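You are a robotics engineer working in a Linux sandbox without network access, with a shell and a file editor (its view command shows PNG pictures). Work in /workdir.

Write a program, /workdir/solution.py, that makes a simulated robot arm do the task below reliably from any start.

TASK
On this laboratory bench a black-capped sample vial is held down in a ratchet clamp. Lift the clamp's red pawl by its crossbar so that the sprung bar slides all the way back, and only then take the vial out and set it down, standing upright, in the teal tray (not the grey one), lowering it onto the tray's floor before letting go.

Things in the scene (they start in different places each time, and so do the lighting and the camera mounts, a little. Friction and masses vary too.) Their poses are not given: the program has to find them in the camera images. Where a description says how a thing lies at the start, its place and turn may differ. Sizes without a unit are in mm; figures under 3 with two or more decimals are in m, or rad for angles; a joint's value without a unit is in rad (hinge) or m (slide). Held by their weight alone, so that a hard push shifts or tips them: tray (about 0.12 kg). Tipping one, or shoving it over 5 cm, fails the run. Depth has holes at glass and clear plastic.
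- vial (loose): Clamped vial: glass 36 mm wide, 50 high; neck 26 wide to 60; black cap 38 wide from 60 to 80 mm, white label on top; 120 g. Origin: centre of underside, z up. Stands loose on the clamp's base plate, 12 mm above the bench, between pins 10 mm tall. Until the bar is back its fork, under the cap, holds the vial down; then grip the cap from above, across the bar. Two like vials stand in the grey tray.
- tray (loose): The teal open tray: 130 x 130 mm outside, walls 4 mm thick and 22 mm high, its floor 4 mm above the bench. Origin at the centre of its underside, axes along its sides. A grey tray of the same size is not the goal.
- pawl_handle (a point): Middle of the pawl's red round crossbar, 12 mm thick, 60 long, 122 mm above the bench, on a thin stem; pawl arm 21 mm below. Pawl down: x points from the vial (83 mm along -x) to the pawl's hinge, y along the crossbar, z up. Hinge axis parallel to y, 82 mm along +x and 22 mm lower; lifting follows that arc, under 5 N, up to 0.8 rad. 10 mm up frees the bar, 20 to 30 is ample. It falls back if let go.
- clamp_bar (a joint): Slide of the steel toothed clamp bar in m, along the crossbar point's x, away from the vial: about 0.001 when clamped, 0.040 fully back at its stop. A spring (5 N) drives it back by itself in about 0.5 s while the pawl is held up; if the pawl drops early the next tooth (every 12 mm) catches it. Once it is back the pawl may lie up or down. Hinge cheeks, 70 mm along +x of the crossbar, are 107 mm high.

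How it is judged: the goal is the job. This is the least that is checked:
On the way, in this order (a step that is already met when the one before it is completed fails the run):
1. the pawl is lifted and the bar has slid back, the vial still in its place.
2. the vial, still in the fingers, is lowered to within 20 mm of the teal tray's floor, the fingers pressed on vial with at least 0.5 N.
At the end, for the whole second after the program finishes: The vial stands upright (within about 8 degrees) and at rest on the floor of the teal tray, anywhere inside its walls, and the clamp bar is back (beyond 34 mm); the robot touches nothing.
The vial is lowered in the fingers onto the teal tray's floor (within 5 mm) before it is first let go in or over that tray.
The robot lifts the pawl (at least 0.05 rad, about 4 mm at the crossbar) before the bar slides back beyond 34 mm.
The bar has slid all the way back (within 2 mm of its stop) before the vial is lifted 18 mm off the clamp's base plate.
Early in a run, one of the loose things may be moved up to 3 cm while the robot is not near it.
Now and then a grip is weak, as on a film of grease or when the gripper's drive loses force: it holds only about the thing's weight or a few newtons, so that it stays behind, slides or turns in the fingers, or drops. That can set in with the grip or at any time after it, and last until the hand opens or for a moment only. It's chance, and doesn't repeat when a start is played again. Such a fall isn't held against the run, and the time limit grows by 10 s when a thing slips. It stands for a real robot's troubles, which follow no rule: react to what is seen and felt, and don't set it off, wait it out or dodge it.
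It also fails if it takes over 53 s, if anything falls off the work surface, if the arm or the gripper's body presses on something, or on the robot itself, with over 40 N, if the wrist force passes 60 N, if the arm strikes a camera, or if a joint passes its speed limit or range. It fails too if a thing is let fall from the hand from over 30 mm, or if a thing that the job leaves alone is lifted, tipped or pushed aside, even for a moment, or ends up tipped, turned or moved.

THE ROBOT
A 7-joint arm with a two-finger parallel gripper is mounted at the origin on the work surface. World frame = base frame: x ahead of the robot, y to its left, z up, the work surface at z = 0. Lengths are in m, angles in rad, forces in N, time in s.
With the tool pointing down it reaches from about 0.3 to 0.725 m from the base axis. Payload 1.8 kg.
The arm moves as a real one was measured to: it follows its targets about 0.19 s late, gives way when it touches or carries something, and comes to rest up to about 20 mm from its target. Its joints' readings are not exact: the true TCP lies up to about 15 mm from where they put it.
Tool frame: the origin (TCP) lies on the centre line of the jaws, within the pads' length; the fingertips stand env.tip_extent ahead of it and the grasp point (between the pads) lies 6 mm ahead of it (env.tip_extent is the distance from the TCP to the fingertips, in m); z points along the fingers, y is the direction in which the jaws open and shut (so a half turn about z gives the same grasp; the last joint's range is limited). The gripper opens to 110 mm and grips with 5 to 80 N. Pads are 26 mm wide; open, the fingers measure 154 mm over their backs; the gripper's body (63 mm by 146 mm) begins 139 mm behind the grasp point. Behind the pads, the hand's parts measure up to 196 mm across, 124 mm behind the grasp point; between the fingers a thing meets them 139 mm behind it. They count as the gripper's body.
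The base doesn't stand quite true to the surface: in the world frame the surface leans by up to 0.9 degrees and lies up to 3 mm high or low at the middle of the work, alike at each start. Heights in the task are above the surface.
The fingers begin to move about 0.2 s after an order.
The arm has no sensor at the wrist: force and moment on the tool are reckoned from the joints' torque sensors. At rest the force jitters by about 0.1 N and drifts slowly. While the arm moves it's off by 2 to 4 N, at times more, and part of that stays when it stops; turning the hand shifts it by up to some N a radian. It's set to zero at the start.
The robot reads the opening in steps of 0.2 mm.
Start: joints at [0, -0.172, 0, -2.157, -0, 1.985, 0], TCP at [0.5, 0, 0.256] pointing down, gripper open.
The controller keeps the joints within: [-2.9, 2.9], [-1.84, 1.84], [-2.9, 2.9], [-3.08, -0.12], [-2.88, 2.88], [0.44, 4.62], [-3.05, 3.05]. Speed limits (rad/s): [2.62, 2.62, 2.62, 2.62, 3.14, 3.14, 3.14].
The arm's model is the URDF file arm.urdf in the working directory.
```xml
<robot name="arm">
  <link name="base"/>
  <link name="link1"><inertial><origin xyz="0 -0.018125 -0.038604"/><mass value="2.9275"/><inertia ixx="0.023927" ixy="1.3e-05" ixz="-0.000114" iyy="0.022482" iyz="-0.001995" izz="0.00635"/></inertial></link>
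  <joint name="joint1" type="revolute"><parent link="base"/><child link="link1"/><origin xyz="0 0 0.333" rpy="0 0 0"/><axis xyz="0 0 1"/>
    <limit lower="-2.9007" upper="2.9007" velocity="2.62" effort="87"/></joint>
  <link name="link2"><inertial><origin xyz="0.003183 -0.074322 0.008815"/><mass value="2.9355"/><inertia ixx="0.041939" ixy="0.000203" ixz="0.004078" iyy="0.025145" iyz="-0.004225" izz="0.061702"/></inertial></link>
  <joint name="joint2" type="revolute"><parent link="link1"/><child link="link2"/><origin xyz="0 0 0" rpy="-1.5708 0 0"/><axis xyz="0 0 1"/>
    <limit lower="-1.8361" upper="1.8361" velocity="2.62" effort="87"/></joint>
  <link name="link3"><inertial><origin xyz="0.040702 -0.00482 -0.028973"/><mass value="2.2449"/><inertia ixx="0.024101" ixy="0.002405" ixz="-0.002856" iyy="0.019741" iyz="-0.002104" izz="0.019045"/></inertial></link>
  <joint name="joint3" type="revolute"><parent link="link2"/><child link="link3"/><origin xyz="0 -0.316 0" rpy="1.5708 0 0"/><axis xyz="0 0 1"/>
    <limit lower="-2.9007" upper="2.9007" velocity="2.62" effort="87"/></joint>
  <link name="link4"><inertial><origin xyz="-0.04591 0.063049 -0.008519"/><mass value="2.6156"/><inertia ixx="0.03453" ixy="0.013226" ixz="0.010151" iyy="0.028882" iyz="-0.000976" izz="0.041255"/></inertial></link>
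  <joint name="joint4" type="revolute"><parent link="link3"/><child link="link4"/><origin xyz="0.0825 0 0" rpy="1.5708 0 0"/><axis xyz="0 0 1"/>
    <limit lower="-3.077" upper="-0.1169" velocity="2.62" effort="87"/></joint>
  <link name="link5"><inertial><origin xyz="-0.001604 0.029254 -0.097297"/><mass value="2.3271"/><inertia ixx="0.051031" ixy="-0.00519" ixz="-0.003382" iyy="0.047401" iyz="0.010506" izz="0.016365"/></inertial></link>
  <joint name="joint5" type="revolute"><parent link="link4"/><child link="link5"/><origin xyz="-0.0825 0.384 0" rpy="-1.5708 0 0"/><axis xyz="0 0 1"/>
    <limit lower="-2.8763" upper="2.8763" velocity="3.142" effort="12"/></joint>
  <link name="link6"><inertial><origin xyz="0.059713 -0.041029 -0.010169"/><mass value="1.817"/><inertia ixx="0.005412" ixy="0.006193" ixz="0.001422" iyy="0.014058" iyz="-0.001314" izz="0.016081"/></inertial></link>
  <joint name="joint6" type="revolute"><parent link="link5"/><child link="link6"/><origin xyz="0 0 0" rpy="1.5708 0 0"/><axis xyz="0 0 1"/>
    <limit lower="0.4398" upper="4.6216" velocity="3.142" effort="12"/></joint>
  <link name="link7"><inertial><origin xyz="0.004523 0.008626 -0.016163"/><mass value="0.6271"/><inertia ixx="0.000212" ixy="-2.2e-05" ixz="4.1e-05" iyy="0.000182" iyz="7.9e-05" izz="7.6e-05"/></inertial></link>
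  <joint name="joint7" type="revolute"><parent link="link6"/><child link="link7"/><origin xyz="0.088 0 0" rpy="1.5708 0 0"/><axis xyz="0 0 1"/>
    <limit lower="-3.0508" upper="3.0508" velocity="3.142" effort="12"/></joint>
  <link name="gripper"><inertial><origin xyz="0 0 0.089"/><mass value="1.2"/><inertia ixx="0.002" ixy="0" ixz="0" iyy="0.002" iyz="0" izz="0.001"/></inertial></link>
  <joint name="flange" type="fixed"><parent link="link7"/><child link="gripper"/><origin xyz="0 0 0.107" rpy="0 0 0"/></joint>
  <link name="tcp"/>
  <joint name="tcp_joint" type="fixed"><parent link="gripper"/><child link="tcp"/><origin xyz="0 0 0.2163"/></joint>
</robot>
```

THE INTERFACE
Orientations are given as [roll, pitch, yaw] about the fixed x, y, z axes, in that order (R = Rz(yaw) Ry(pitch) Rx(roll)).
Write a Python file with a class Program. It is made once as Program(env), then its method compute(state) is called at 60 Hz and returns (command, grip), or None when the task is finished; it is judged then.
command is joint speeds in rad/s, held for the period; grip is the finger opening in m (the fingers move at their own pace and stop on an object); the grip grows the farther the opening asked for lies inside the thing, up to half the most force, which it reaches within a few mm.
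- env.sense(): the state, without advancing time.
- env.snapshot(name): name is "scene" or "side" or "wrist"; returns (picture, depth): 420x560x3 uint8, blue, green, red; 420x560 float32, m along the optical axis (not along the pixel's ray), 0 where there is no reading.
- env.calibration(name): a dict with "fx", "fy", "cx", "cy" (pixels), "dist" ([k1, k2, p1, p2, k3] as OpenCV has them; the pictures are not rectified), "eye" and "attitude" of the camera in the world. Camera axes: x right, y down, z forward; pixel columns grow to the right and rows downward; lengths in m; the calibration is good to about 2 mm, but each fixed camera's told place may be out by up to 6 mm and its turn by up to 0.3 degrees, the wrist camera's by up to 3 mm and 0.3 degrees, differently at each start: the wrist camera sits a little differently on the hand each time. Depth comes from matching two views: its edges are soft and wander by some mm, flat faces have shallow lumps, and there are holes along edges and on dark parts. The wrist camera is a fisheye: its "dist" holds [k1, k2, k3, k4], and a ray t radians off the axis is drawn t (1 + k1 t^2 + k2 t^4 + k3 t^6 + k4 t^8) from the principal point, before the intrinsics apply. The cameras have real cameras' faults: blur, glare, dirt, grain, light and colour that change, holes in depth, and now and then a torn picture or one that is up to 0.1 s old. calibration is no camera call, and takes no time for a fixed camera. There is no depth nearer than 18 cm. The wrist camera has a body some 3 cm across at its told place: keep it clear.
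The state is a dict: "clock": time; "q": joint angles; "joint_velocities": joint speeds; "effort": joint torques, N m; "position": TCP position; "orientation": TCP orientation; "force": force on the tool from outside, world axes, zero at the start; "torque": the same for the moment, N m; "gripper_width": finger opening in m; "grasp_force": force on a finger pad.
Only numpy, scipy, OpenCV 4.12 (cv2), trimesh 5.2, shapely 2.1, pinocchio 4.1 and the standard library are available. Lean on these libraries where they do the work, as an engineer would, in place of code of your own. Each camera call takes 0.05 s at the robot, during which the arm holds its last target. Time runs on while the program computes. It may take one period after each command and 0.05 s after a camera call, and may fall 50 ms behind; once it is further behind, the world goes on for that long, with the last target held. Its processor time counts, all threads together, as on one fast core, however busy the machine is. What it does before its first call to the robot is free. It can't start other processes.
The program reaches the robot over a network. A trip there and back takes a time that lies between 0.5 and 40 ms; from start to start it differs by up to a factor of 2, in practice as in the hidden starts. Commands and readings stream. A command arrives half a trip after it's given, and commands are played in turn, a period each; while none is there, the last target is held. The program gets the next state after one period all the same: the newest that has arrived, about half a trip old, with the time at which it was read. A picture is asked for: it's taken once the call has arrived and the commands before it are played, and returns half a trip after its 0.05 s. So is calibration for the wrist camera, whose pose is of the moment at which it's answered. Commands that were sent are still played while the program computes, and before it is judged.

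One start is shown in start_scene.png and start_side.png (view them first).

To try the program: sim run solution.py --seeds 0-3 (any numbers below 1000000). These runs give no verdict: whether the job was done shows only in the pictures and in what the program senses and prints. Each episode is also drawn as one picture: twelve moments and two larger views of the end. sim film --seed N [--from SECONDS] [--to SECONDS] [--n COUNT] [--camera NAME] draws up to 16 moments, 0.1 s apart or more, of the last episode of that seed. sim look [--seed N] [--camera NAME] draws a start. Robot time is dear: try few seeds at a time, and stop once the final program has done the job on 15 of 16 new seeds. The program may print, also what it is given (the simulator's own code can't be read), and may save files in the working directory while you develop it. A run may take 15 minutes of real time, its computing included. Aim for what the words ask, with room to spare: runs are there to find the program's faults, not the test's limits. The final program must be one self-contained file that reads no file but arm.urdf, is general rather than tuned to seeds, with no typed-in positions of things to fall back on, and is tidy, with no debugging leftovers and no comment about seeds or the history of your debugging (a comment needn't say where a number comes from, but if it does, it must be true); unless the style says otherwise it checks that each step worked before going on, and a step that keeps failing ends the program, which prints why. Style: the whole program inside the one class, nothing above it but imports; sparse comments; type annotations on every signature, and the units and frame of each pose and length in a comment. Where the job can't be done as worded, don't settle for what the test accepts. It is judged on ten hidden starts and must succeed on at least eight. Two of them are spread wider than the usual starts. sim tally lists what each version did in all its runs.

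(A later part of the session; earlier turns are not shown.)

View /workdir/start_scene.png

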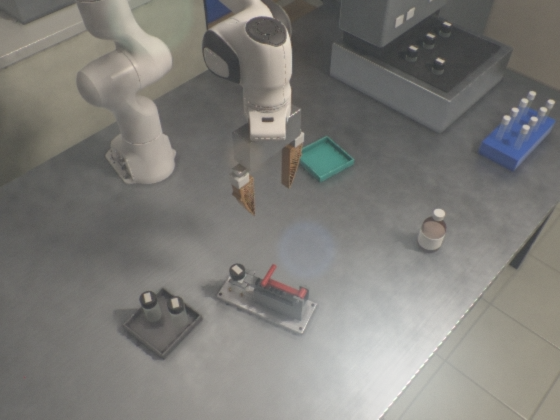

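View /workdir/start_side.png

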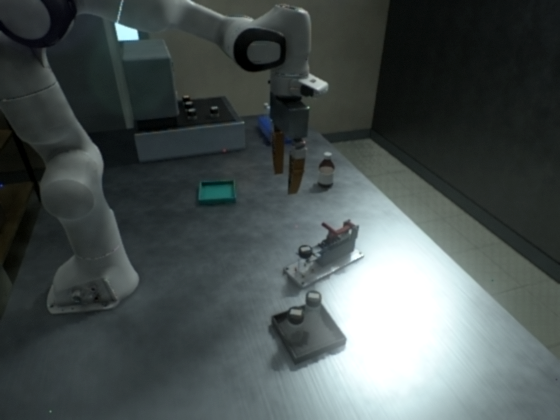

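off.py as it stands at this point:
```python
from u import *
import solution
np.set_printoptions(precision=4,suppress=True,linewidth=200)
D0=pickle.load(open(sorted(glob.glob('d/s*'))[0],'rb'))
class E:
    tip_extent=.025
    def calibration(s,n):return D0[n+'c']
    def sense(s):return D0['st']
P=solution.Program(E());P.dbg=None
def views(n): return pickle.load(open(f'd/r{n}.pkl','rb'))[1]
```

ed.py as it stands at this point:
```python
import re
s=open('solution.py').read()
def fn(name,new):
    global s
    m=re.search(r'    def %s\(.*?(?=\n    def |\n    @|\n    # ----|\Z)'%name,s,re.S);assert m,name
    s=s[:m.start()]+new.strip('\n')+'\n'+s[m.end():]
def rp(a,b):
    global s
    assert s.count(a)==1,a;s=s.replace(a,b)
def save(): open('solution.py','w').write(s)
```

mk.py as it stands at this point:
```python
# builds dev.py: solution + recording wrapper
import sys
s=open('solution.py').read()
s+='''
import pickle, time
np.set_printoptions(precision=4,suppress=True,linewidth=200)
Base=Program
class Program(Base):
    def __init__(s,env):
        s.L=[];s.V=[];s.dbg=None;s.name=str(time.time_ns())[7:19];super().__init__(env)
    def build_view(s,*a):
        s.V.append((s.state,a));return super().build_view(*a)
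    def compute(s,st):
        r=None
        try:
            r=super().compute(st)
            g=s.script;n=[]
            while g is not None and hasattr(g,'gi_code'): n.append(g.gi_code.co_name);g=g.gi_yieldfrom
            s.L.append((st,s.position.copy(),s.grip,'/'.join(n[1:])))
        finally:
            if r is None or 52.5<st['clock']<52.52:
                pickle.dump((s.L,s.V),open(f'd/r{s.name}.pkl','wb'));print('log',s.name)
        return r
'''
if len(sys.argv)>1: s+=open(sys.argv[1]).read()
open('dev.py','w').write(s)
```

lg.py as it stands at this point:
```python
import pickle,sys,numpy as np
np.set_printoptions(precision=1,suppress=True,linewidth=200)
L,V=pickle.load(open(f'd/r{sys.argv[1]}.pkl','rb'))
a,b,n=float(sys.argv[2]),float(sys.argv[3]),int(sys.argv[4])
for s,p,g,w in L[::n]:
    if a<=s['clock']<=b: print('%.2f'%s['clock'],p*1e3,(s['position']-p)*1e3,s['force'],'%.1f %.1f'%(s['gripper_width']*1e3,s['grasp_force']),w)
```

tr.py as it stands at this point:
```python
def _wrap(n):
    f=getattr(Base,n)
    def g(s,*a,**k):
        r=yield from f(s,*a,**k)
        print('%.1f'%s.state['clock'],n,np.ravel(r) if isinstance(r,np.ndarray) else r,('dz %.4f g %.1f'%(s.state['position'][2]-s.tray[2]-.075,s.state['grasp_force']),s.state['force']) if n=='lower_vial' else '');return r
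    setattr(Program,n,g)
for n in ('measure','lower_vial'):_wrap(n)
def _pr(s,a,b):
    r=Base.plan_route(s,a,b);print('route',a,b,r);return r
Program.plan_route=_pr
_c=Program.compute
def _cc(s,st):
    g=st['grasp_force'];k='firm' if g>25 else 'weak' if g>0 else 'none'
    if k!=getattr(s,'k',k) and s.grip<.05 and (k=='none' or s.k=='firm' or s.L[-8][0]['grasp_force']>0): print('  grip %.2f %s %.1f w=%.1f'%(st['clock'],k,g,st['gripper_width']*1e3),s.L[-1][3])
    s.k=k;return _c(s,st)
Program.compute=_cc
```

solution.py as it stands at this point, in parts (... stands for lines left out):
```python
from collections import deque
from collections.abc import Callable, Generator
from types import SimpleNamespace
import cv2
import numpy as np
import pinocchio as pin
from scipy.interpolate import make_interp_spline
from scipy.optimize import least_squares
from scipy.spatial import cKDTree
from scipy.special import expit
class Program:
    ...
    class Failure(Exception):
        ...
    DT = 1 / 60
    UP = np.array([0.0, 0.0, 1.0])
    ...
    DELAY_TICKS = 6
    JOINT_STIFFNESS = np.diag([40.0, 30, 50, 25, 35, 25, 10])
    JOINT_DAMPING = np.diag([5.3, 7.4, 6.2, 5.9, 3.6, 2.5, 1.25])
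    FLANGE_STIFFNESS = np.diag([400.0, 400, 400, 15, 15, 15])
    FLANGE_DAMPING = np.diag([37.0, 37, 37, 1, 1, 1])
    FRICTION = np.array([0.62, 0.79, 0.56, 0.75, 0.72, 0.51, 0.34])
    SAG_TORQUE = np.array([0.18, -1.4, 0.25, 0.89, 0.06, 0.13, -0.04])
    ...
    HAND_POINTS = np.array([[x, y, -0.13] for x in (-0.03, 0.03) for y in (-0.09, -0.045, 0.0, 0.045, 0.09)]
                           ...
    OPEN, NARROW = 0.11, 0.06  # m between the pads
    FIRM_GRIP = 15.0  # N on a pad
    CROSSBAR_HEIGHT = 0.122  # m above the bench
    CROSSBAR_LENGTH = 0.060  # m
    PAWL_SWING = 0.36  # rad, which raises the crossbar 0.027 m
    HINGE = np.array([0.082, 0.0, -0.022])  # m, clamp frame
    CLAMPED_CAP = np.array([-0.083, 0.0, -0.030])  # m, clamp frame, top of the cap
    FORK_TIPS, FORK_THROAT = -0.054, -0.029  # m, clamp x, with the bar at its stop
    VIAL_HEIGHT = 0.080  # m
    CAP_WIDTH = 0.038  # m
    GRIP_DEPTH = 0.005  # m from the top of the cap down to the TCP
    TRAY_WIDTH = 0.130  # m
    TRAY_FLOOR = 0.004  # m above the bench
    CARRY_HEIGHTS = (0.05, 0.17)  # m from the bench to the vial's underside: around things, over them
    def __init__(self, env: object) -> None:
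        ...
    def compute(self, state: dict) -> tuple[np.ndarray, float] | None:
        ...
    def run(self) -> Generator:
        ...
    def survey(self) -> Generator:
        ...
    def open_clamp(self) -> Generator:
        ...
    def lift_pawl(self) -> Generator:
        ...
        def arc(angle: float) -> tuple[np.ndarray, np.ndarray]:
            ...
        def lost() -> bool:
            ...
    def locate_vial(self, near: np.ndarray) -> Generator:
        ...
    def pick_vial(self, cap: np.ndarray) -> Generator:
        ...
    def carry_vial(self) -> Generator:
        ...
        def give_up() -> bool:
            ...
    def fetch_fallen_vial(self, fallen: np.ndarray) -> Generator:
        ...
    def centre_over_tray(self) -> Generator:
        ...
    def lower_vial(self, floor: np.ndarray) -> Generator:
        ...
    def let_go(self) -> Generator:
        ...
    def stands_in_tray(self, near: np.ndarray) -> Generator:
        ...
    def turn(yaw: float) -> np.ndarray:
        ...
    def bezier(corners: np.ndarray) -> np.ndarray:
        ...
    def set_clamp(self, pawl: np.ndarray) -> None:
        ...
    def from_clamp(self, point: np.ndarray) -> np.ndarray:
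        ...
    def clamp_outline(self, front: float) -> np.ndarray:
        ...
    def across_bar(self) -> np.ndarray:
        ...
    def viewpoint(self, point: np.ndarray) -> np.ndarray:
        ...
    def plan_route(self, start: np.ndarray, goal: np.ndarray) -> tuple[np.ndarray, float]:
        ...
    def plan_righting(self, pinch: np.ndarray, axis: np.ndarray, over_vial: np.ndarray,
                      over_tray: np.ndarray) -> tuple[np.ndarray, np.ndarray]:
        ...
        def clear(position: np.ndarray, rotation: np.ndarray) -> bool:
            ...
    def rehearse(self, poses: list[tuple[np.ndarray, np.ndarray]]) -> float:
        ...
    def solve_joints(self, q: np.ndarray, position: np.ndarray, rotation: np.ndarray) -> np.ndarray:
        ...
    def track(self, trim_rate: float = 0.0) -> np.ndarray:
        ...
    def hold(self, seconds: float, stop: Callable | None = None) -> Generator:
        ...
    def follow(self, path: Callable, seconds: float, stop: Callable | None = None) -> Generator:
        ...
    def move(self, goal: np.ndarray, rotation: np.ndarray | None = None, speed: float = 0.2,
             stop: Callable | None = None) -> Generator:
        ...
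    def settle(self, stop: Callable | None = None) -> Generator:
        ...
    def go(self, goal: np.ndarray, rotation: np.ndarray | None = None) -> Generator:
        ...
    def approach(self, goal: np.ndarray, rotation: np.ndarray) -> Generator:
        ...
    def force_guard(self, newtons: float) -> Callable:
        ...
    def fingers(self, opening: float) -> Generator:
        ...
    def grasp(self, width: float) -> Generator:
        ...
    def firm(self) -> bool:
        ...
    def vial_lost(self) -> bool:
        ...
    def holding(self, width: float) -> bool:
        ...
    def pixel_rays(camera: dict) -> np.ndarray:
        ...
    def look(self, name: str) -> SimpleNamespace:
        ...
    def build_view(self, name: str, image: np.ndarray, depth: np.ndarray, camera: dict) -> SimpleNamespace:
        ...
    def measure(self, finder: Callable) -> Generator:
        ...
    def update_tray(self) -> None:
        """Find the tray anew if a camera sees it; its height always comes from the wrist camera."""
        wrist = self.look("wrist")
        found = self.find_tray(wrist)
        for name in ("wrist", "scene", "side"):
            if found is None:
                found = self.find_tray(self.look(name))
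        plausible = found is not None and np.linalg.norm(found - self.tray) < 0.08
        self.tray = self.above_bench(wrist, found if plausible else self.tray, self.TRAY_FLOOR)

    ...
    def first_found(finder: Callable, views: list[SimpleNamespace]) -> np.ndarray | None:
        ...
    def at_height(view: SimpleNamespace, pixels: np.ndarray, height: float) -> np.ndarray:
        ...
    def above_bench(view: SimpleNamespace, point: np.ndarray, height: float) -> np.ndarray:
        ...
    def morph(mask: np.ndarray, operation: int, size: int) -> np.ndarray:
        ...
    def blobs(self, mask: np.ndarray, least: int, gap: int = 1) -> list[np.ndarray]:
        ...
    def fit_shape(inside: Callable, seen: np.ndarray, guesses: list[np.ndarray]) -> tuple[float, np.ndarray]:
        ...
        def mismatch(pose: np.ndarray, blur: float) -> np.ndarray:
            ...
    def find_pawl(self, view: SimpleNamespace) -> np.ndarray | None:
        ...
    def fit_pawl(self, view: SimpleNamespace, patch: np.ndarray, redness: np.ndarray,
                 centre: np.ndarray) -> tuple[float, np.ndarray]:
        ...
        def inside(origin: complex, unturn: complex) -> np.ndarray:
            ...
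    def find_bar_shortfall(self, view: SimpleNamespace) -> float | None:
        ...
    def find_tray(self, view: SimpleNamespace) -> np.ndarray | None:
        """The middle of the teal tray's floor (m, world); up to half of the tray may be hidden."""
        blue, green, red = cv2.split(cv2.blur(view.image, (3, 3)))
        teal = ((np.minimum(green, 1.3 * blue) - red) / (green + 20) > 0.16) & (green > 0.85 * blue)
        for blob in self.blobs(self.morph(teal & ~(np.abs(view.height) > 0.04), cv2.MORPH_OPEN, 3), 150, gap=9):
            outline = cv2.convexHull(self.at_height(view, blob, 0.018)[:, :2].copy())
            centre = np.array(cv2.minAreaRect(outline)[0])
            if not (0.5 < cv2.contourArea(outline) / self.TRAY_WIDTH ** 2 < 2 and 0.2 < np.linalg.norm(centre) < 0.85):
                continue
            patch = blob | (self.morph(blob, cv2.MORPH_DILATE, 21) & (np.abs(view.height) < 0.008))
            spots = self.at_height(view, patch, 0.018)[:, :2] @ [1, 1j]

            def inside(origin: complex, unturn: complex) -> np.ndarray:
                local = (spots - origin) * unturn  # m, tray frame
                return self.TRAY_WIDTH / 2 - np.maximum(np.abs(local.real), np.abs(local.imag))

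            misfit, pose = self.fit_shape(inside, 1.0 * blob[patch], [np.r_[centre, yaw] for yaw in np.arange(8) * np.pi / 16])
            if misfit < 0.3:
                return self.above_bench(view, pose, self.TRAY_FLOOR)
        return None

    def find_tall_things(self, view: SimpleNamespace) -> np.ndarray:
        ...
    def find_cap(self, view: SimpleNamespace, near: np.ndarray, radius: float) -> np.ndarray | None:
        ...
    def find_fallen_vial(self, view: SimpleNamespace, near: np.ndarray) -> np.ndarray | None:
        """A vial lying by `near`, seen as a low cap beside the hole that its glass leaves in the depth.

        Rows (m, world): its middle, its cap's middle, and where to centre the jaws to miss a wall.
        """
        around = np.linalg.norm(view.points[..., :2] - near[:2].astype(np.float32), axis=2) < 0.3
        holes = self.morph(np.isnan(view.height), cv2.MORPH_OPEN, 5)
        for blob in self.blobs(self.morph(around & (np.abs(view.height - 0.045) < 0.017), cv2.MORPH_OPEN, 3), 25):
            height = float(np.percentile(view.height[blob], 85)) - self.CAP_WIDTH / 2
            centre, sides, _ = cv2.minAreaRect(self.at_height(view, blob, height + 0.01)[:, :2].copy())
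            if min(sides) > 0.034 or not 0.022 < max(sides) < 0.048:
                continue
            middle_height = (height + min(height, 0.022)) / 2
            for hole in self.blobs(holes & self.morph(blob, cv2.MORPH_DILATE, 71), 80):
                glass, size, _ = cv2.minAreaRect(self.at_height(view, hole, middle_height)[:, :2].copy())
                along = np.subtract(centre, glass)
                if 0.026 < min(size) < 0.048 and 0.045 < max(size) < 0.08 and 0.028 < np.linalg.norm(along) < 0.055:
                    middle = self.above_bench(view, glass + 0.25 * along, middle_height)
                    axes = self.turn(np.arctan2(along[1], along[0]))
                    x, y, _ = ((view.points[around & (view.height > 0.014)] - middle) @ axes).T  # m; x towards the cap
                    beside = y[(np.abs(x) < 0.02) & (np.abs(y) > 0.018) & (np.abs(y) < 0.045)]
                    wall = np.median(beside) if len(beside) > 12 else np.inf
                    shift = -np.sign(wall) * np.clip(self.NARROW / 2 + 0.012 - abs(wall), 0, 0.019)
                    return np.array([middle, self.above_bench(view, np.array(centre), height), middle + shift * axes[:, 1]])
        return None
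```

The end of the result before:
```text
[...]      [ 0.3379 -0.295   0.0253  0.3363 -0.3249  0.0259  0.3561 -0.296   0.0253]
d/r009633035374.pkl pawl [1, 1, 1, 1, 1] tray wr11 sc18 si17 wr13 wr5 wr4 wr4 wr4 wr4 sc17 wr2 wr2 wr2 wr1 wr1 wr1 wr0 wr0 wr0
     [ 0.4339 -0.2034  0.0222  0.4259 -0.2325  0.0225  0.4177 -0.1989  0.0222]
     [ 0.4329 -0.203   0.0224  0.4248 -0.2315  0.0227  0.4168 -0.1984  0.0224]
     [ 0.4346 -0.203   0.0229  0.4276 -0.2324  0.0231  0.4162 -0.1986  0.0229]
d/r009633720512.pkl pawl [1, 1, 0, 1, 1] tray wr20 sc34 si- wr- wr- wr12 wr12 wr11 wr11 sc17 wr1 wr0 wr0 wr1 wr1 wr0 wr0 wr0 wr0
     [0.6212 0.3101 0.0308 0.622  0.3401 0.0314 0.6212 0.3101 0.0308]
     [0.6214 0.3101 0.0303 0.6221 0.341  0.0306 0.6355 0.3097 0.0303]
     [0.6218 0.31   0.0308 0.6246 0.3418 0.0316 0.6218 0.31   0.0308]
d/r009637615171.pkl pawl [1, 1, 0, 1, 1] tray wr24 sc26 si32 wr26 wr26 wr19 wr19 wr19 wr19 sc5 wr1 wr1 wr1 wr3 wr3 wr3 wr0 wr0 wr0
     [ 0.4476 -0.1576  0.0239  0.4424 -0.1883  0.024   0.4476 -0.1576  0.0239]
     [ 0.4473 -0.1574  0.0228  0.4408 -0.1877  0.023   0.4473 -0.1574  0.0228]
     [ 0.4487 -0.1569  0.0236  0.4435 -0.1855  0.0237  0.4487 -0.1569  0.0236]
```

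```bash
cd /workdir; python3 -c "
from off import *
for n in '009633035374 009637615171 009633720512 009629658308'.split():
  for s,a in views(n)[-9::3]:
    v=P.build_view(*a);f=P.find_fallen_vial(v,s['position']);al=f[1]-f[0]
    m=v.height>.014;x,y,z=((v.points[m]-f[0])@P.turn(np.arctan2(al[1],al[0]))).T
    k=(abs(x)<.02)&(abs(y)<.047);print(n,k.sum(),np.percentile(y[k]*1e3,[0,25,50,75,100]).round() if k.any() else '')
"
```

```text
009633035374 67 [-13.  10.  14.  25.  28.]
009633035374 25 [-11.  22.  24.  26.  28.]
009633035374 267 [-18.   8.  17.  23.  27.]
009637615171 10 [-15.  -7.   4.   9.  14.]
009637615171 5 [-13.  -3.  -0.  11.  12.]
009637615171 3 [-7. -3.  0.  3.  5.]
009633720512 90 [-16. -14. -10.  43.  47.]
009633720512 155 [-17.   9.  11.  21.  47.]
009633720512 26 [-2. 43. 44. 45. 47.]
009629658308 208 [-47. -40. -33. -31.  45.]
009629658308 28 [-17.  42.  44.  46.  47.]
009629658308 307 [-43. -32. -23. -20.  45.]
```

```bash
cd /workdir; cat > e2.py <<'E'
from ed import *
import ed
a=ed.s.index("                    axes = self.turn(np.arctan2(along[1]")
ed.s=ed.s[:a]+'''                    across = self.turn(np.arctan2(along[1], along[0]))[:, 1]
                    return np.array([middle, self.above_bench(view, np.array(centre), height), self.off_wall(view, middle, across)])
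        return None

    def off_wall(self, view: SimpleNamespace, middle: np.ndarray, across: np.ndarray) -> np.ndarray:
        """Shift the jaws' `middle` (m, world) along `across` so that no finger lands on the tray's wall."""
        pose = self.fit_tray(view)
        if pose is None:
            return middle
        reach = self.NARROW / 2 + 0.01  # m from the jaws' middle to the back of a fingertip
        offsets = np.linspace(-reach, reach, 41)
        local = (middle + np.outer(offsets, across) - np.r_[pose[:2], 0]) @ self.turn(pose[2])  # m, tray frame
        on_wall = offsets[np.abs(np.abs(local[:, :2]).max(axis=1) - self.TRAY_WIDTH / 2 + 0.002) < 0.002]
        wall = min(on_wall, key=abs, default=reach)
        return middle - np.sign(wall) * min(reach - abs(wall), self.CAP_WIDTH / 2) * across
'''
rp('''        """The middle of the teal tray's floor (m, world); up to half of the tray may be hidden."""
''','''        """The middle of the teal tray's floor (m, world)."""
        pose = self.fit_tray(view)
        return None if pose is None else self.above_bench(view, pose, self.TRAY_FLOOR)

    def fit_tray(self, view: SimpleNamespace) -> np.ndarray | None:
        """The teal tray's [x, y, yaw] (m, rad; world); up to half of it may be hidden."""
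''')
rp('''                return self.above_bench(view, pose, self.TRAY_FLOOR)
''','''                return pose
''')
rp("self.tray) < 0.08","self.tray) < 0.1")
save()
E
python3 e2.py; sed -i 's/^    if k!=getattr/    if st["clock"]>getattr(s,"tp",0)+1 and k!=getattr/; s/s.L\[-1\]\[3\])$/s.L[-1][3]);s.tp=st["clock"]/' tr.py inj.py i.py; python3 mk.py i.py; sim run dev.py --seeds 2-5
```

```text
seed 2: ran (35.87 s, 0.22 s of it while the program computed)
  peaks (forces smoothed over 0.04 s; joint_speed as a share of its limit): {'wrist_N': 7.34, 'joint_speed': 0.44}
  printed:
    1.4 measure [ 0.5202 -0.0576  0.1269  0.6007 -0.0736  0.1049] 
    8.0 measure -1.4257242262491476e-05 
    8.3 measure [ 0.4395 -0.039   0.0969] 
    route [ 0.4395 -0.039 ] [ 0.5238 -0.1986] (array([ 0.3616, -0.1588]), 0.05)
      grip 13.04 weak 18.9 w=35.4 carry_vial/follow
    The grip on the vial is weak or lost: taking it again.
    16.5 measure [ 0.4368 -0.2085  0.0228  0.4325 -0.2391  0.0232  0.418  -0.2059  0.0228] 
    The vial has fallen over: standing it up.
      grip 21.06 none 0.0 w=57.1 fetch_fallen_vial/grasp/fingers/hold
    30.4 lower_vial True ('dz -0.0176 g 39.9', array([-1.1585,  0.0594,  3.4424]))
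    34.5 measure [ 0.5374 -0.191   0.0871] 
    Done: the vial stands in the teal tray.
    log 764956860662
seed 3: ran (34.57 s, 0.26 s of it while the program computed)
  peaks (forces smoothed over 0.04 s; joint_speed as a share of its limit): {'wrist_N': 7.09, 'joint_speed': 0.35}
  printed:
    1.5 measure [0.5768 0.0613 0.1287 0.6588 0.063  0.1067] 
    8.1 measure -0.0007817149016100013 
    8.4 measure [0.4942 0.0619 0.0988] 
    route [0.4942 0.0619] [ 0.5239 -0.3199] (array([ 0.429, -0.129]), 0.05)
      grip 13.19 weak 18.9 w=35.4 carry_vial/follow
    The grip on the vial is weak or lost: taking it again.
    16.5 measure [ 0.4871 -0.1425  0.0242  0.4951 -0.1723  0.0244  0.4871 -0.1425  0.0242] 
    The vial has fallen over: standing it up.
      grip 20.98 none 0.0 w=37.9 fetch_fallen_vial/grasp/fingers/hold
    29.1 lower_vial True ('dz -0.0219 g 39.9', array([-0.0275, -1.8279,  1.7532]))
    33.2 measure [ 0.5298 -0.362   0.089 ] 
    Done: the vial stands in the teal tray.
    log 765179365714
seed 4: ran (18.52 s, 0.2 s of it while the program computed)
  peaks (forces smoothed over 0.04 s; joint_speed as a share of its limit): {'wrist_N': 6.31, 'joint_speed': 0.38}
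  printed:
    1.9 measure [ 0.6919 -0.0082  0.127   0.7659 -0.0435  0.105 ] 
    8.6 measure 9.045834793098076e-05 
    8.9 measure [0.6169 0.0279 0.0968] 
    route [0.6169 0.0279] [0.6371 0.2718] (array([0.627 , 0.1498]), 0.05)
      grip 13.62 weak 18.9 w=35.4 carry_vial/follow
    The grip on the vial is weak or lost: taking it again.
    17.1 measure [0.6112 0.1422 0.0249 0.5962 0.1159 0.0245 0.6112 0.1422 0.0249] 
    The vial has fallen over: standing it up.
    Stopped: the fallen vial lies where the hand cannot take it.
    log 765091370495
seed 5: ran (28.27 s, 0.33 s of it while the program computed)
  peaks (forces smoothed over 0.04 s; joint_speed as a share of its limit): {'wrist_N': 7.36, 'joint_speed': 0.3}
  printed:
    1.6 measure [ 0.5372 -0.0544  0.1246  0.6183 -0.0665  0.1026] 
    8.2 measure 0.00017309005863150838 
    8.5 measure [ 0.4557 -0.0413  0.0953] 
    route [ 0.4557 -0.0413] [ 0.3577 -0.2667] (array([ 0.4067, -0.154 ]), 0.05)
      grip 13.25 weak 18.9 w=35.4 carry_vial/follow
    The grip on the vial is weak or lost: taking it again.
    15.9 measure [ 0.3984 -0.1636  0.0822] 
    route [ 0.3984 -0.1636] [ 0.3522 -0.2817] (array([ 0.3753, -0.2226]), 0.05)
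    24.5 lower_vial True ('dz 0.0011 g 40.1', array([ 0.0653, -1.6215,  2.4394]))
    26.9 measure [ 0.352  -0.2851  0.0861] 
    Done: the vial stands in the teal tray.
    log 765177176909
seed 2 drawn, picture: /workdir/pics/film_32_2.png
seed 3 drawn, picture: /workdir/pics/film_32_3.png
seed 4 drawn, picture: /workdir/pics/film_32_4.png
seed 5 drawn, picture: /workdir/pics/film_32_5.png
4 run
```

View /workdir/pics/film_32_2.png

```bash
cd /workdir; python3 -c "
from off import *
for n in '765179365714 765177176909'.split():
  for s,a in views(n)[:14]:
    v=P.build_view(*a);print(round(s['clock'],1),a[0],P.find_tray(v),v.normal)
"; python3 lg.py 764956860662 19 23 12
```

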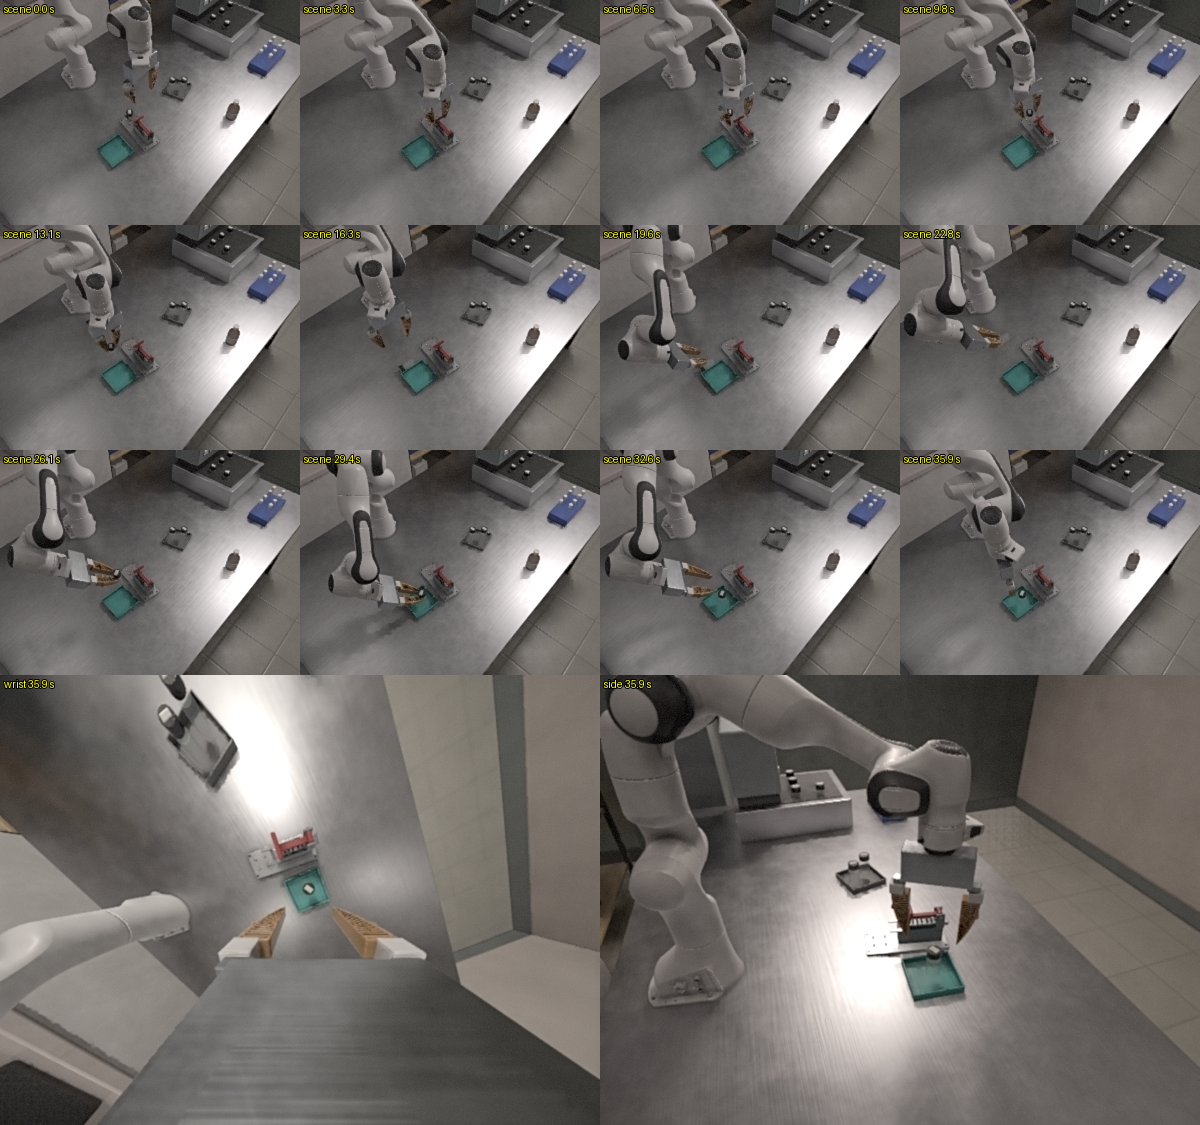

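```text
0.1 wrist [ 0.5018 -0.3336  0.0108] [-0.0089  0.0009  1.    ]
0.1 scene [ 0.4936 -0.3446 -0.0035] [ 0.0083 -0.0056  1.    ]
0.1 side [ 0.4871 -0.351  -0.0033] [ 0.01   -0.0024  1.    ]
1.3 wrist [ 0.5074 -0.3271  0.0093] [-0.0106 -0.0018  1.    ]
1.4 wrist [ 0.5074 -0.3269  0.0095] [-0.0108 -0.0014  1.    ]
8.0 wrist [ 0.5231 -0.3317  0.0104] [-0.01   -0.0025  1.    ]
8.1 wrist [ 0.5232 -0.3316  0.0104] [-0.01   -0.0025  1.    ]
8.1 wrist [ 0.5232 -0.3315  0.0105] [-0.0098 -0.0021  1.    ]
8.1 wrist [ 0.5231 -0.3317  0.0104] [-0.0102 -0.0024  1.    ]
8.1 wrist [ 0.5232 -0.3315  0.0105] [-0.0098 -0.0022  1.    ]
8.4 wrist [ 0.5232 -0.3305  0.0104] [-0.0099 -0.0025  1.    ]
10.8 wrist [ 0.5239 -0.3199  0.009 ] [-0.0092 -0.0047  1.    ]
15.4 wrist [ 0.5194 -0.3456  0.0114] [-0.0069  0.0044  1.    ]
15.4 wrist [ 0.5194 -0.3456  0.0115] [-0.0067  0.0045  1.    ]
0.1 wrist None [-0.0109  0.0035  1.    ]
0.1 scene [ 0.3446 -0.2756  0.0044] [ 0.0136 -0.0061  1.    ]
0.1 side [ 0.3374 -0.2838  0.0046] [ 0.0096 -0.0107  1.    ]
1.3 wrist None [-0.0099  0.0049  1.    ]
1.4 wrist None [-0.01    0.0048  1.    ]
8.0 wrist [ 0.3546 -0.2799  0.0073] [-0.0094  0.0048  1.    ]
8.1 wrist [ 0.355  -0.2781  0.0074] [-0.0094  0.0047  1.    ]
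8.2 wrist [ 0.355  -0.2793  0.0074] [-0.009   0.0047  1.    ]
8.2 wrist [ 0.3548 -0.2788  0.0075] [-0.0091  0.0051  1.    ]
8.2 wrist [ 0.3551 -0.278   0.0075] [-0.0089  0.0049  1.    ]
8.4 wrist [ 0.3551 -0.279   0.0074] [-0.009   0.0047  1.    ]
10.9 wrist [ 0.3577 -0.2667  0.0064] [-0.0089  0.0027  1.    ]
15.6 wrist [ 0.3496 -0.2796  0.0071] [-0.0042  0.0105  1.    ]
15.6 wrist [ 0.3496 -0.2796  0.007 ] [-0.0044  0.0101  1.    ]
19.02 [ 417.8 -207.5  201.7] [-0.2  0.7 13.4] [-2.8 -1.3 -0.1] 59.9 0.0 fetch_fallen_vial/move/follow
19.23 [ 417.3 -211.   155.7] [ 0.3  0.9 24.2] [-1.7 -0.7 -0.3] 59.9 0.0 fetch_fallen_vial/move/follow
19.43 [ 416.7 -214.7  107.2] [ 0.5  0.9 20. ] [-1.7 -0.7 -2.2] 59.9 0.0 fetch_fallen_vial/move/follow
19.62 [ 416.5 -216.5   83.3] [0.6 0.1 7.1] [-2.5 -1.2 -2.7] 59.9 0.0 fetch_fallen_vial/move/follow
19.82 [ 416.5 -216.7   80.8] [ 0.2 -0.9  0.9] [-1.8 -0.9 -1.2] 59.9 0.0 fetch_fallen_vial/approach/move/follow
20.02 [ 416.5 -216.7   75.5] [ 0.2 -0.9  4.5] [-2.  -1.2 -1.2] 59.9 0.0 fetch_fallen_vial/approach/move/follow
20.23 [ 416.5 -216.7   59. ] [ 0.2 -0.6  9.1] [-2.6 -0.9 -1.7] 59.9 0.0 fetch_fallen_vial/approach/move/follow
20.43 [ 416.5 -216.7   41.9] [ 0.1 -0.3  6.9] [-2.2 -1.6 -1.3] 59.9 0.0 fetch_fallen_vial/approach/move/follow
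20.62 [ 416.5 -216.7   35.9] [-0.7  0.2  2. ] [-2.7 -1.1 -1.7] 59.9 0.1 fetch_fallen_vial/approach/move/follow
20.82 [ 416.5 -216.7   35.8] [-0.4 -0.2  1.1] [-2.7 -1.4 -1. ] 59.9 0.1 fetch_fallen_vial/grasp/fingers/hold
21.02 [ 416.5 -216.7   35.8] [-0.1 -0.5  0.7] [-2.4 -0.5 -1.1] 59.9 0.2 fetch_fallen_vial/grasp/fingers/hold
21.23 [ 416.5 -216.7   35.8] [ 0.5 -0.5  0.6] [-2.7 -1.2 -0.7] 32.3 39.9 fetch_fallen_vial/grasp/fingers/hold
21.43 [ 416.5 -216.5   38.8] [ 0.5 -0.7 -2.4] [-2.5 -0.8 -1.2] 32.3 39.9 fetch_fallen_vial/move/follow
21.62 [ 416.7 -215.2   61.7] [  1.4  -2.1 -18.2] [-1.7 -1.7 -3.5] 32.3 39.9 fetch_fallen_vial/move/follow
21.82 [ 417.1 -212.5  108.5] [  1.5  -3.5 -28.2] [-2.3 -2.  -3.7] 32.3 39.9 fetch_fallen_vial/move/follow
22.02 [ 417.5 -209.3  162.6] [  1.7  -2.3 -26.9] [-3.1 -1.5 -2.1] 32.3 39.9 fetch_fallen_vial/move/follow
22.23 [ 417.8 -206.9  204.7] [  1.6  -2.1 -18.5] [-1.9 -1.2 -1.5] 32.3 39.9 fetch_fallen_vial/move/follow
22.43 [ 418.  -205.9  221.7] [ 1.1 -1.7 -7.6] [-2.9 -2.1 -2.2] 32.3 39.9 fetch_fallen_vial/move/follow
22.62 [ 418.  -205.9  222.8] [ 0.7 -1.2 -3.2] [-2.7 -2.4 -3.2] 32.3 39.9 fetch_fallen_vial/move/follow
22.82 [ 419.7 -205.9  222.9] [-0.7 -0.7 -2.6] [-2.3 -1.5 -2.6] 32.3 39.9 fetch_fallen_vial/move/follow
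```

```bash
cd /workdir; cat > e3.py <<'E'
from ed import *
fn('update_tray','''
    def update_tray(self) -> None:
        """Find the tray anew if a camera sees it; its height always comes from the wrist camera."""
        close = np.linalg.norm((self.tray - self.position)[:2]) < 0.12
        cameras = ("wrist", "wrist", "scene", "side") if close else ("scene", "wrist", "side")
        found = self.first_found(self.find_tray, map(self.look, cameras))
        plausible = found is not None and np.linalg.norm(found - self.tray) < 0.1
        self.tray = self.above_bench(self.look("wrist"), found if plausible else self.tray, self.TRAY_FLOOR)
''')
rp("views: list[SimpleNamespace])","views: Iterable[SimpleNamespace])")
rp("Callable, Generator\n","Callable, Generator, Iterable\n")
rp('''            fallen = self.first_found(lambda view: self.find_fallen_vial(view, near),
                                      [self.look("wrist") for _ in range(2)])
''','''            views = [self.look("wrist") for _ in range(2)]
            standing = any(self.find_cap(view, near, radius) is not None for view in views)
            fallen = None if standing else self.first_found(lambda view: self.find_fallen_vial(view, near), views)
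''')
fn('clamp_outline','''
    def clamp_top(self, front: float) -> np.ndarray:
        """Points (m, world) covering the clamp's tall parts from `front` (m, clamp x) to its far end."""
        x, y = np.mgrid[front:0.11:0.008, -0.03:0.031:0.01].reshape(2, -1)
        return self.crossbar + np.c_[x, y, np.where(x < -0.01, -0.045, 0.006)] @ self.turn(self.yaw).T

    def obstacles(self) -> np.ndarray:
        """Points (m, world) on the open clamp and on the other tall things."""
        return np.vstack([self.clamp_top(self.FORK_TIPS), self.clutter])
''')
rp("cKDTree(self.clamp_outline(-0.1)).query(tall)","cKDTree(self.clamp_top(-0.1)[:, :2]).query(tall[:, :2])")
rp("np.zeros((0, 2))  # m, world x and y of other tall things","np.zeros((0, 3))  # m, world: points on other tall things")
rp("np.vstack([self.clamp_outline(-0.06), self.clutter, self.tray[:2]])","np.vstack([self.obstacles(), self.tray])[:, :2]")
rp('''        obstacles = np.vstack([self.clamp_outline(self.FORK_TIPS), self.clutter])
''','')
rp("cKDTree(obstacles @ to_hand)","cKDTree(self.obstacles()[:, :2] @ to_hand)")
rp('''cKDTree(np.vstack([self.clamp_outline(self.FORK_TIPS), self.clutter]))
''','''self.obstacles()
        tree = cKDTree(obstacles[:, :2])
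''')
rp('''            hand = position + self.HAND_POINTS @ rotation.T
            return bool(np.all(obstacles.query(hand[hand[:, 2] < 0.16, :2])[0] > 0.03))
''','''            return all(point[2] > obstacles[tree.query_ball_point(point[:2], 0.025), 2].max(initial=0.03) + 0.012
                       for point in position + self.HAND_POINTS @ rotation.T)
''')
rp('''    # m, tool frame: the outer parts of the gripper's body, the fingers and the wrist camera.
''','''    # m, tool axes, from a vial held in the fingertips: the gripper's body, the fingers, the camera, the wrist.
''')
rp("[0.09, -0.02, -0.2]])","[0.1, -0.02, -0.21], [-0.05, 0.0, -0.25]])")
rp("[x, y, -0.13]","[x, y, -0.135]")
rp('''                if margin < 0.15 or missed or stretched or folded:''','''                wrist_height = self.data.oMi[6].translation[2]  # m, world z
                if margin < 0.15 or missed or stretched or folded or wrist_height < 0.17:''')
rp("self.clutter - centre","self.clutter[:, :2] - centre")
rp('"""World x and y (m) of whatever','"""Points (m, world) on whatever')
rp("view.points[tall][::2, :2]","view.points[tall][::2]")
rp("if margin < 0.15 or","if margin < 0.15 or")
save()
E
python3 e3.py; python3 mk.py i.py; sim run dev.py --seeds 4
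cp inj.py i2.py; echo "WHERE='lift_pawl/follow';AFTER=.28" >> i2.py; python3 mk.py i2.py; sim run dev.py --seeds 12
cp inj.py i2.py; echo "WHERE='centre_over_tray/move';AFTER=.0" >> i2.py; python3 mk.py i2.py; sim run dev.py --seeds 13
cp tr.py i3.py; cat >> i3.py <<'E'
_c2=Program.compute
def _ci(s,st):
    if not hasattr(s,'ev'): s.ev=[('carry_vial/move',.6),('carry_vial/follow',.5)];s.t0=None
    if s.L and s.ev and s.t0 is None and s.ev[0][0] in s.L[-1][3]: s.t0=st['clock']+s.ev.pop(0)[1]
    if s.t0 and s.grip>.05: s.t0=None
    if s.t0 and st['clock']>s.t0: st=dict(st,grasp_force=4.)
    return _c2(s,st)
Program.compute=_ci
E
python3 mk.py i3.py; sim run dev.py --seeds 8
```

```text
seed 4: ran (37.36 s, 0.29 s of it while the program computed)
  peaks (forces smoothed over 0.04 s; joint_speed as a share of its limit): {'wrist_N': 6.29, 'joint_speed': 0.5}
  printed:
    1.9 measure [ 0.6919 -0.0084  0.127   0.766  -0.0435  0.105 ] 
    8.6 measure 0.0011637794172582351 
    8.9 measure [0.6168 0.0277 0.0969] 
    route [0.6168 0.0277] [0.6255 0.285 ] (array([0.6211, 0.1563]), 0.05)
      grip 13.71 weak 18.9 w=35.4 carry_vial/follow
    The grip on the vial is weak or lost: taking it again.
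    17.1 measure [0.6058 0.1441 0.0253 0.5905 0.118  0.0249 0.6058 0.1441 0.0253] 
    The vial has fallen over: standing it up.
      grip 22.02 none 0.0 w=37.9 fetch_fallen_vial/grasp/fingers/hold
    31.7 lower_vial True ('dz -0.0299 g 40.0', array([-0.9556,  1.3502, -0.9681]))
    36.0 measure [0.6452 0.2932 0.0918] 
    Done: the vial stands in the teal tray.
    log 054190757195
seed 4 drawn, picture: /workdir/pics/film_33_4.png
1 run
seed 12: ran (26.06 s, 0.2 s of it while the program computed)
  peaks (forces smoothed over 0.04 s; joint_speed as a share of its limit): {'wrist_N': 6.97, 'joint_speed': 0.31}
  printed:
    1.7 measure [0.5865 0.1164 0.1305 0.6633 0.0876 0.1085] 
      grip 3.83 weak 24.0 w=57.3 open_clamp/lift_pawl/follow
    The pawl was not held up: trying again.
    6.0 measure [0.5859 0.1163 0.1305 0.6628 0.0877 0.1085] 
    12.7 measure 0.0009495116364698873 
    12.9 measure [0.5082 0.1459 0.1006] 
    route [0.5082 0.1459] [0.422  0.3978] (array([0.4651, 0.2718]), 0.05)
    22.3 lower_vial True ('dz 0.0008 g 40.0', array([-1.6163,  0.8725,  3.642 ]))
    24.7 measure [0.4223 0.3975 0.0957] 
    Done: the vial stands in the teal tray.
    log 119384292663
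seed 12 drawn, picture: /workdir/pics/film_34_12.png
1 run
seed 13: ran (41.61 s, 0.28 s of it while the program computed)
  peaks (forces smoothed over 0.04 s; joint_speed as a share of its limit): {'wrist_N': 7.14, 'joint_speed': 0.71}
  printed:
    1.6 measure [ 0.5944 -0.0724  0.1285  0.6753 -0.0857  0.1065] 
    8.3 measure -0.0017682563978602892 
    8.6 measure [ 0.5132 -0.058   0.0986] 
    route [ 0.5132 -0.058 ] [0.5171 0.3517] (array([0.4752, 0.1469]), 0.05)
      grip 17.02 weak 19.1 w=35.4 carry_vial/centre_over_tray/move/follow
    The grip on the vial is weak or lost: taking it again.
    20.4 measure [0.4881 0.3184 0.0429 0.4667 0.2989 0.0519 0.4928 0.3132 0.0429] 
    The vial has fallen over: standing it up.
      grip 25.90 firm 40.3 w=32.8 fetch_fallen_vial/grasp/fingers/hold
    36.0 lower_vial True ('dz -0.0256 g 39.9', array([0.7516, 3.1144, 0.0199]))
    40.2 measure [0.5269 0.3364 0.0937] 
    Done: the vial stands in the teal tray.
    log 169310193014
seed 13 drawn, picture: /workdir/pics/film_35_13.png
1 run
seed 8: ran (40.78 s, 0.19 s of it while the program computed)
  peaks (forces smoothed over 0.04 s; joint_speed as a share of its limit): {'wrist_N': 7.49, 'joint_speed': 0.33}
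  printed:
    1.9 measure [0.6027 0.1803 0.1284 0.6846 0.1772 0.1064] 
    8.6 measure -0.0011990922414161862 
    8.8 measure [0.5205 0.1823 0.0988] 
    route [0.5205 0.1823] [ 0.3901 -0.4051] (array([ 0.4153, -0.1114]), 0.05)
      grip 11.97 weak 4.0 w=34.8 carry_vial/move/follow
    The grip on the vial is weak or lost: taking it again.
    15.2 measure [0.5198 0.1809 0.0987] 
    route [0.5198 0.1809] [ 0.3903 -0.405 ] (array([ 0.415 , -0.1121]), 0.05)
      grip 19.22 weak 4.0 w=34.8 carry_vial/follow
    23.0 lower_vial True ('dz -0.0004 g 4.0', array([-1.0807,  0.7233,  3.8721]))
    The grip on the vial is weak or lost: taking it again.
    25.4 measure [0.475  0.0353 0.0854] 
    route [0.475  0.0353] [ 0.3905 -0.4051] (array([ 0.4328, -0.1849]), 0.05)
    36.9 lower_vial True ('dz 0.0013 g 40.0', array([-0.4913,  0.8711,  3.4867]))
    39.3 measure [ 0.3873 -0.4116  0.0868] 
    Done: the vial stands in the teal tray.
    log 256173682113
seed 8 drawn, picture: /workdir/pics/film_36_8.png
1 run
```

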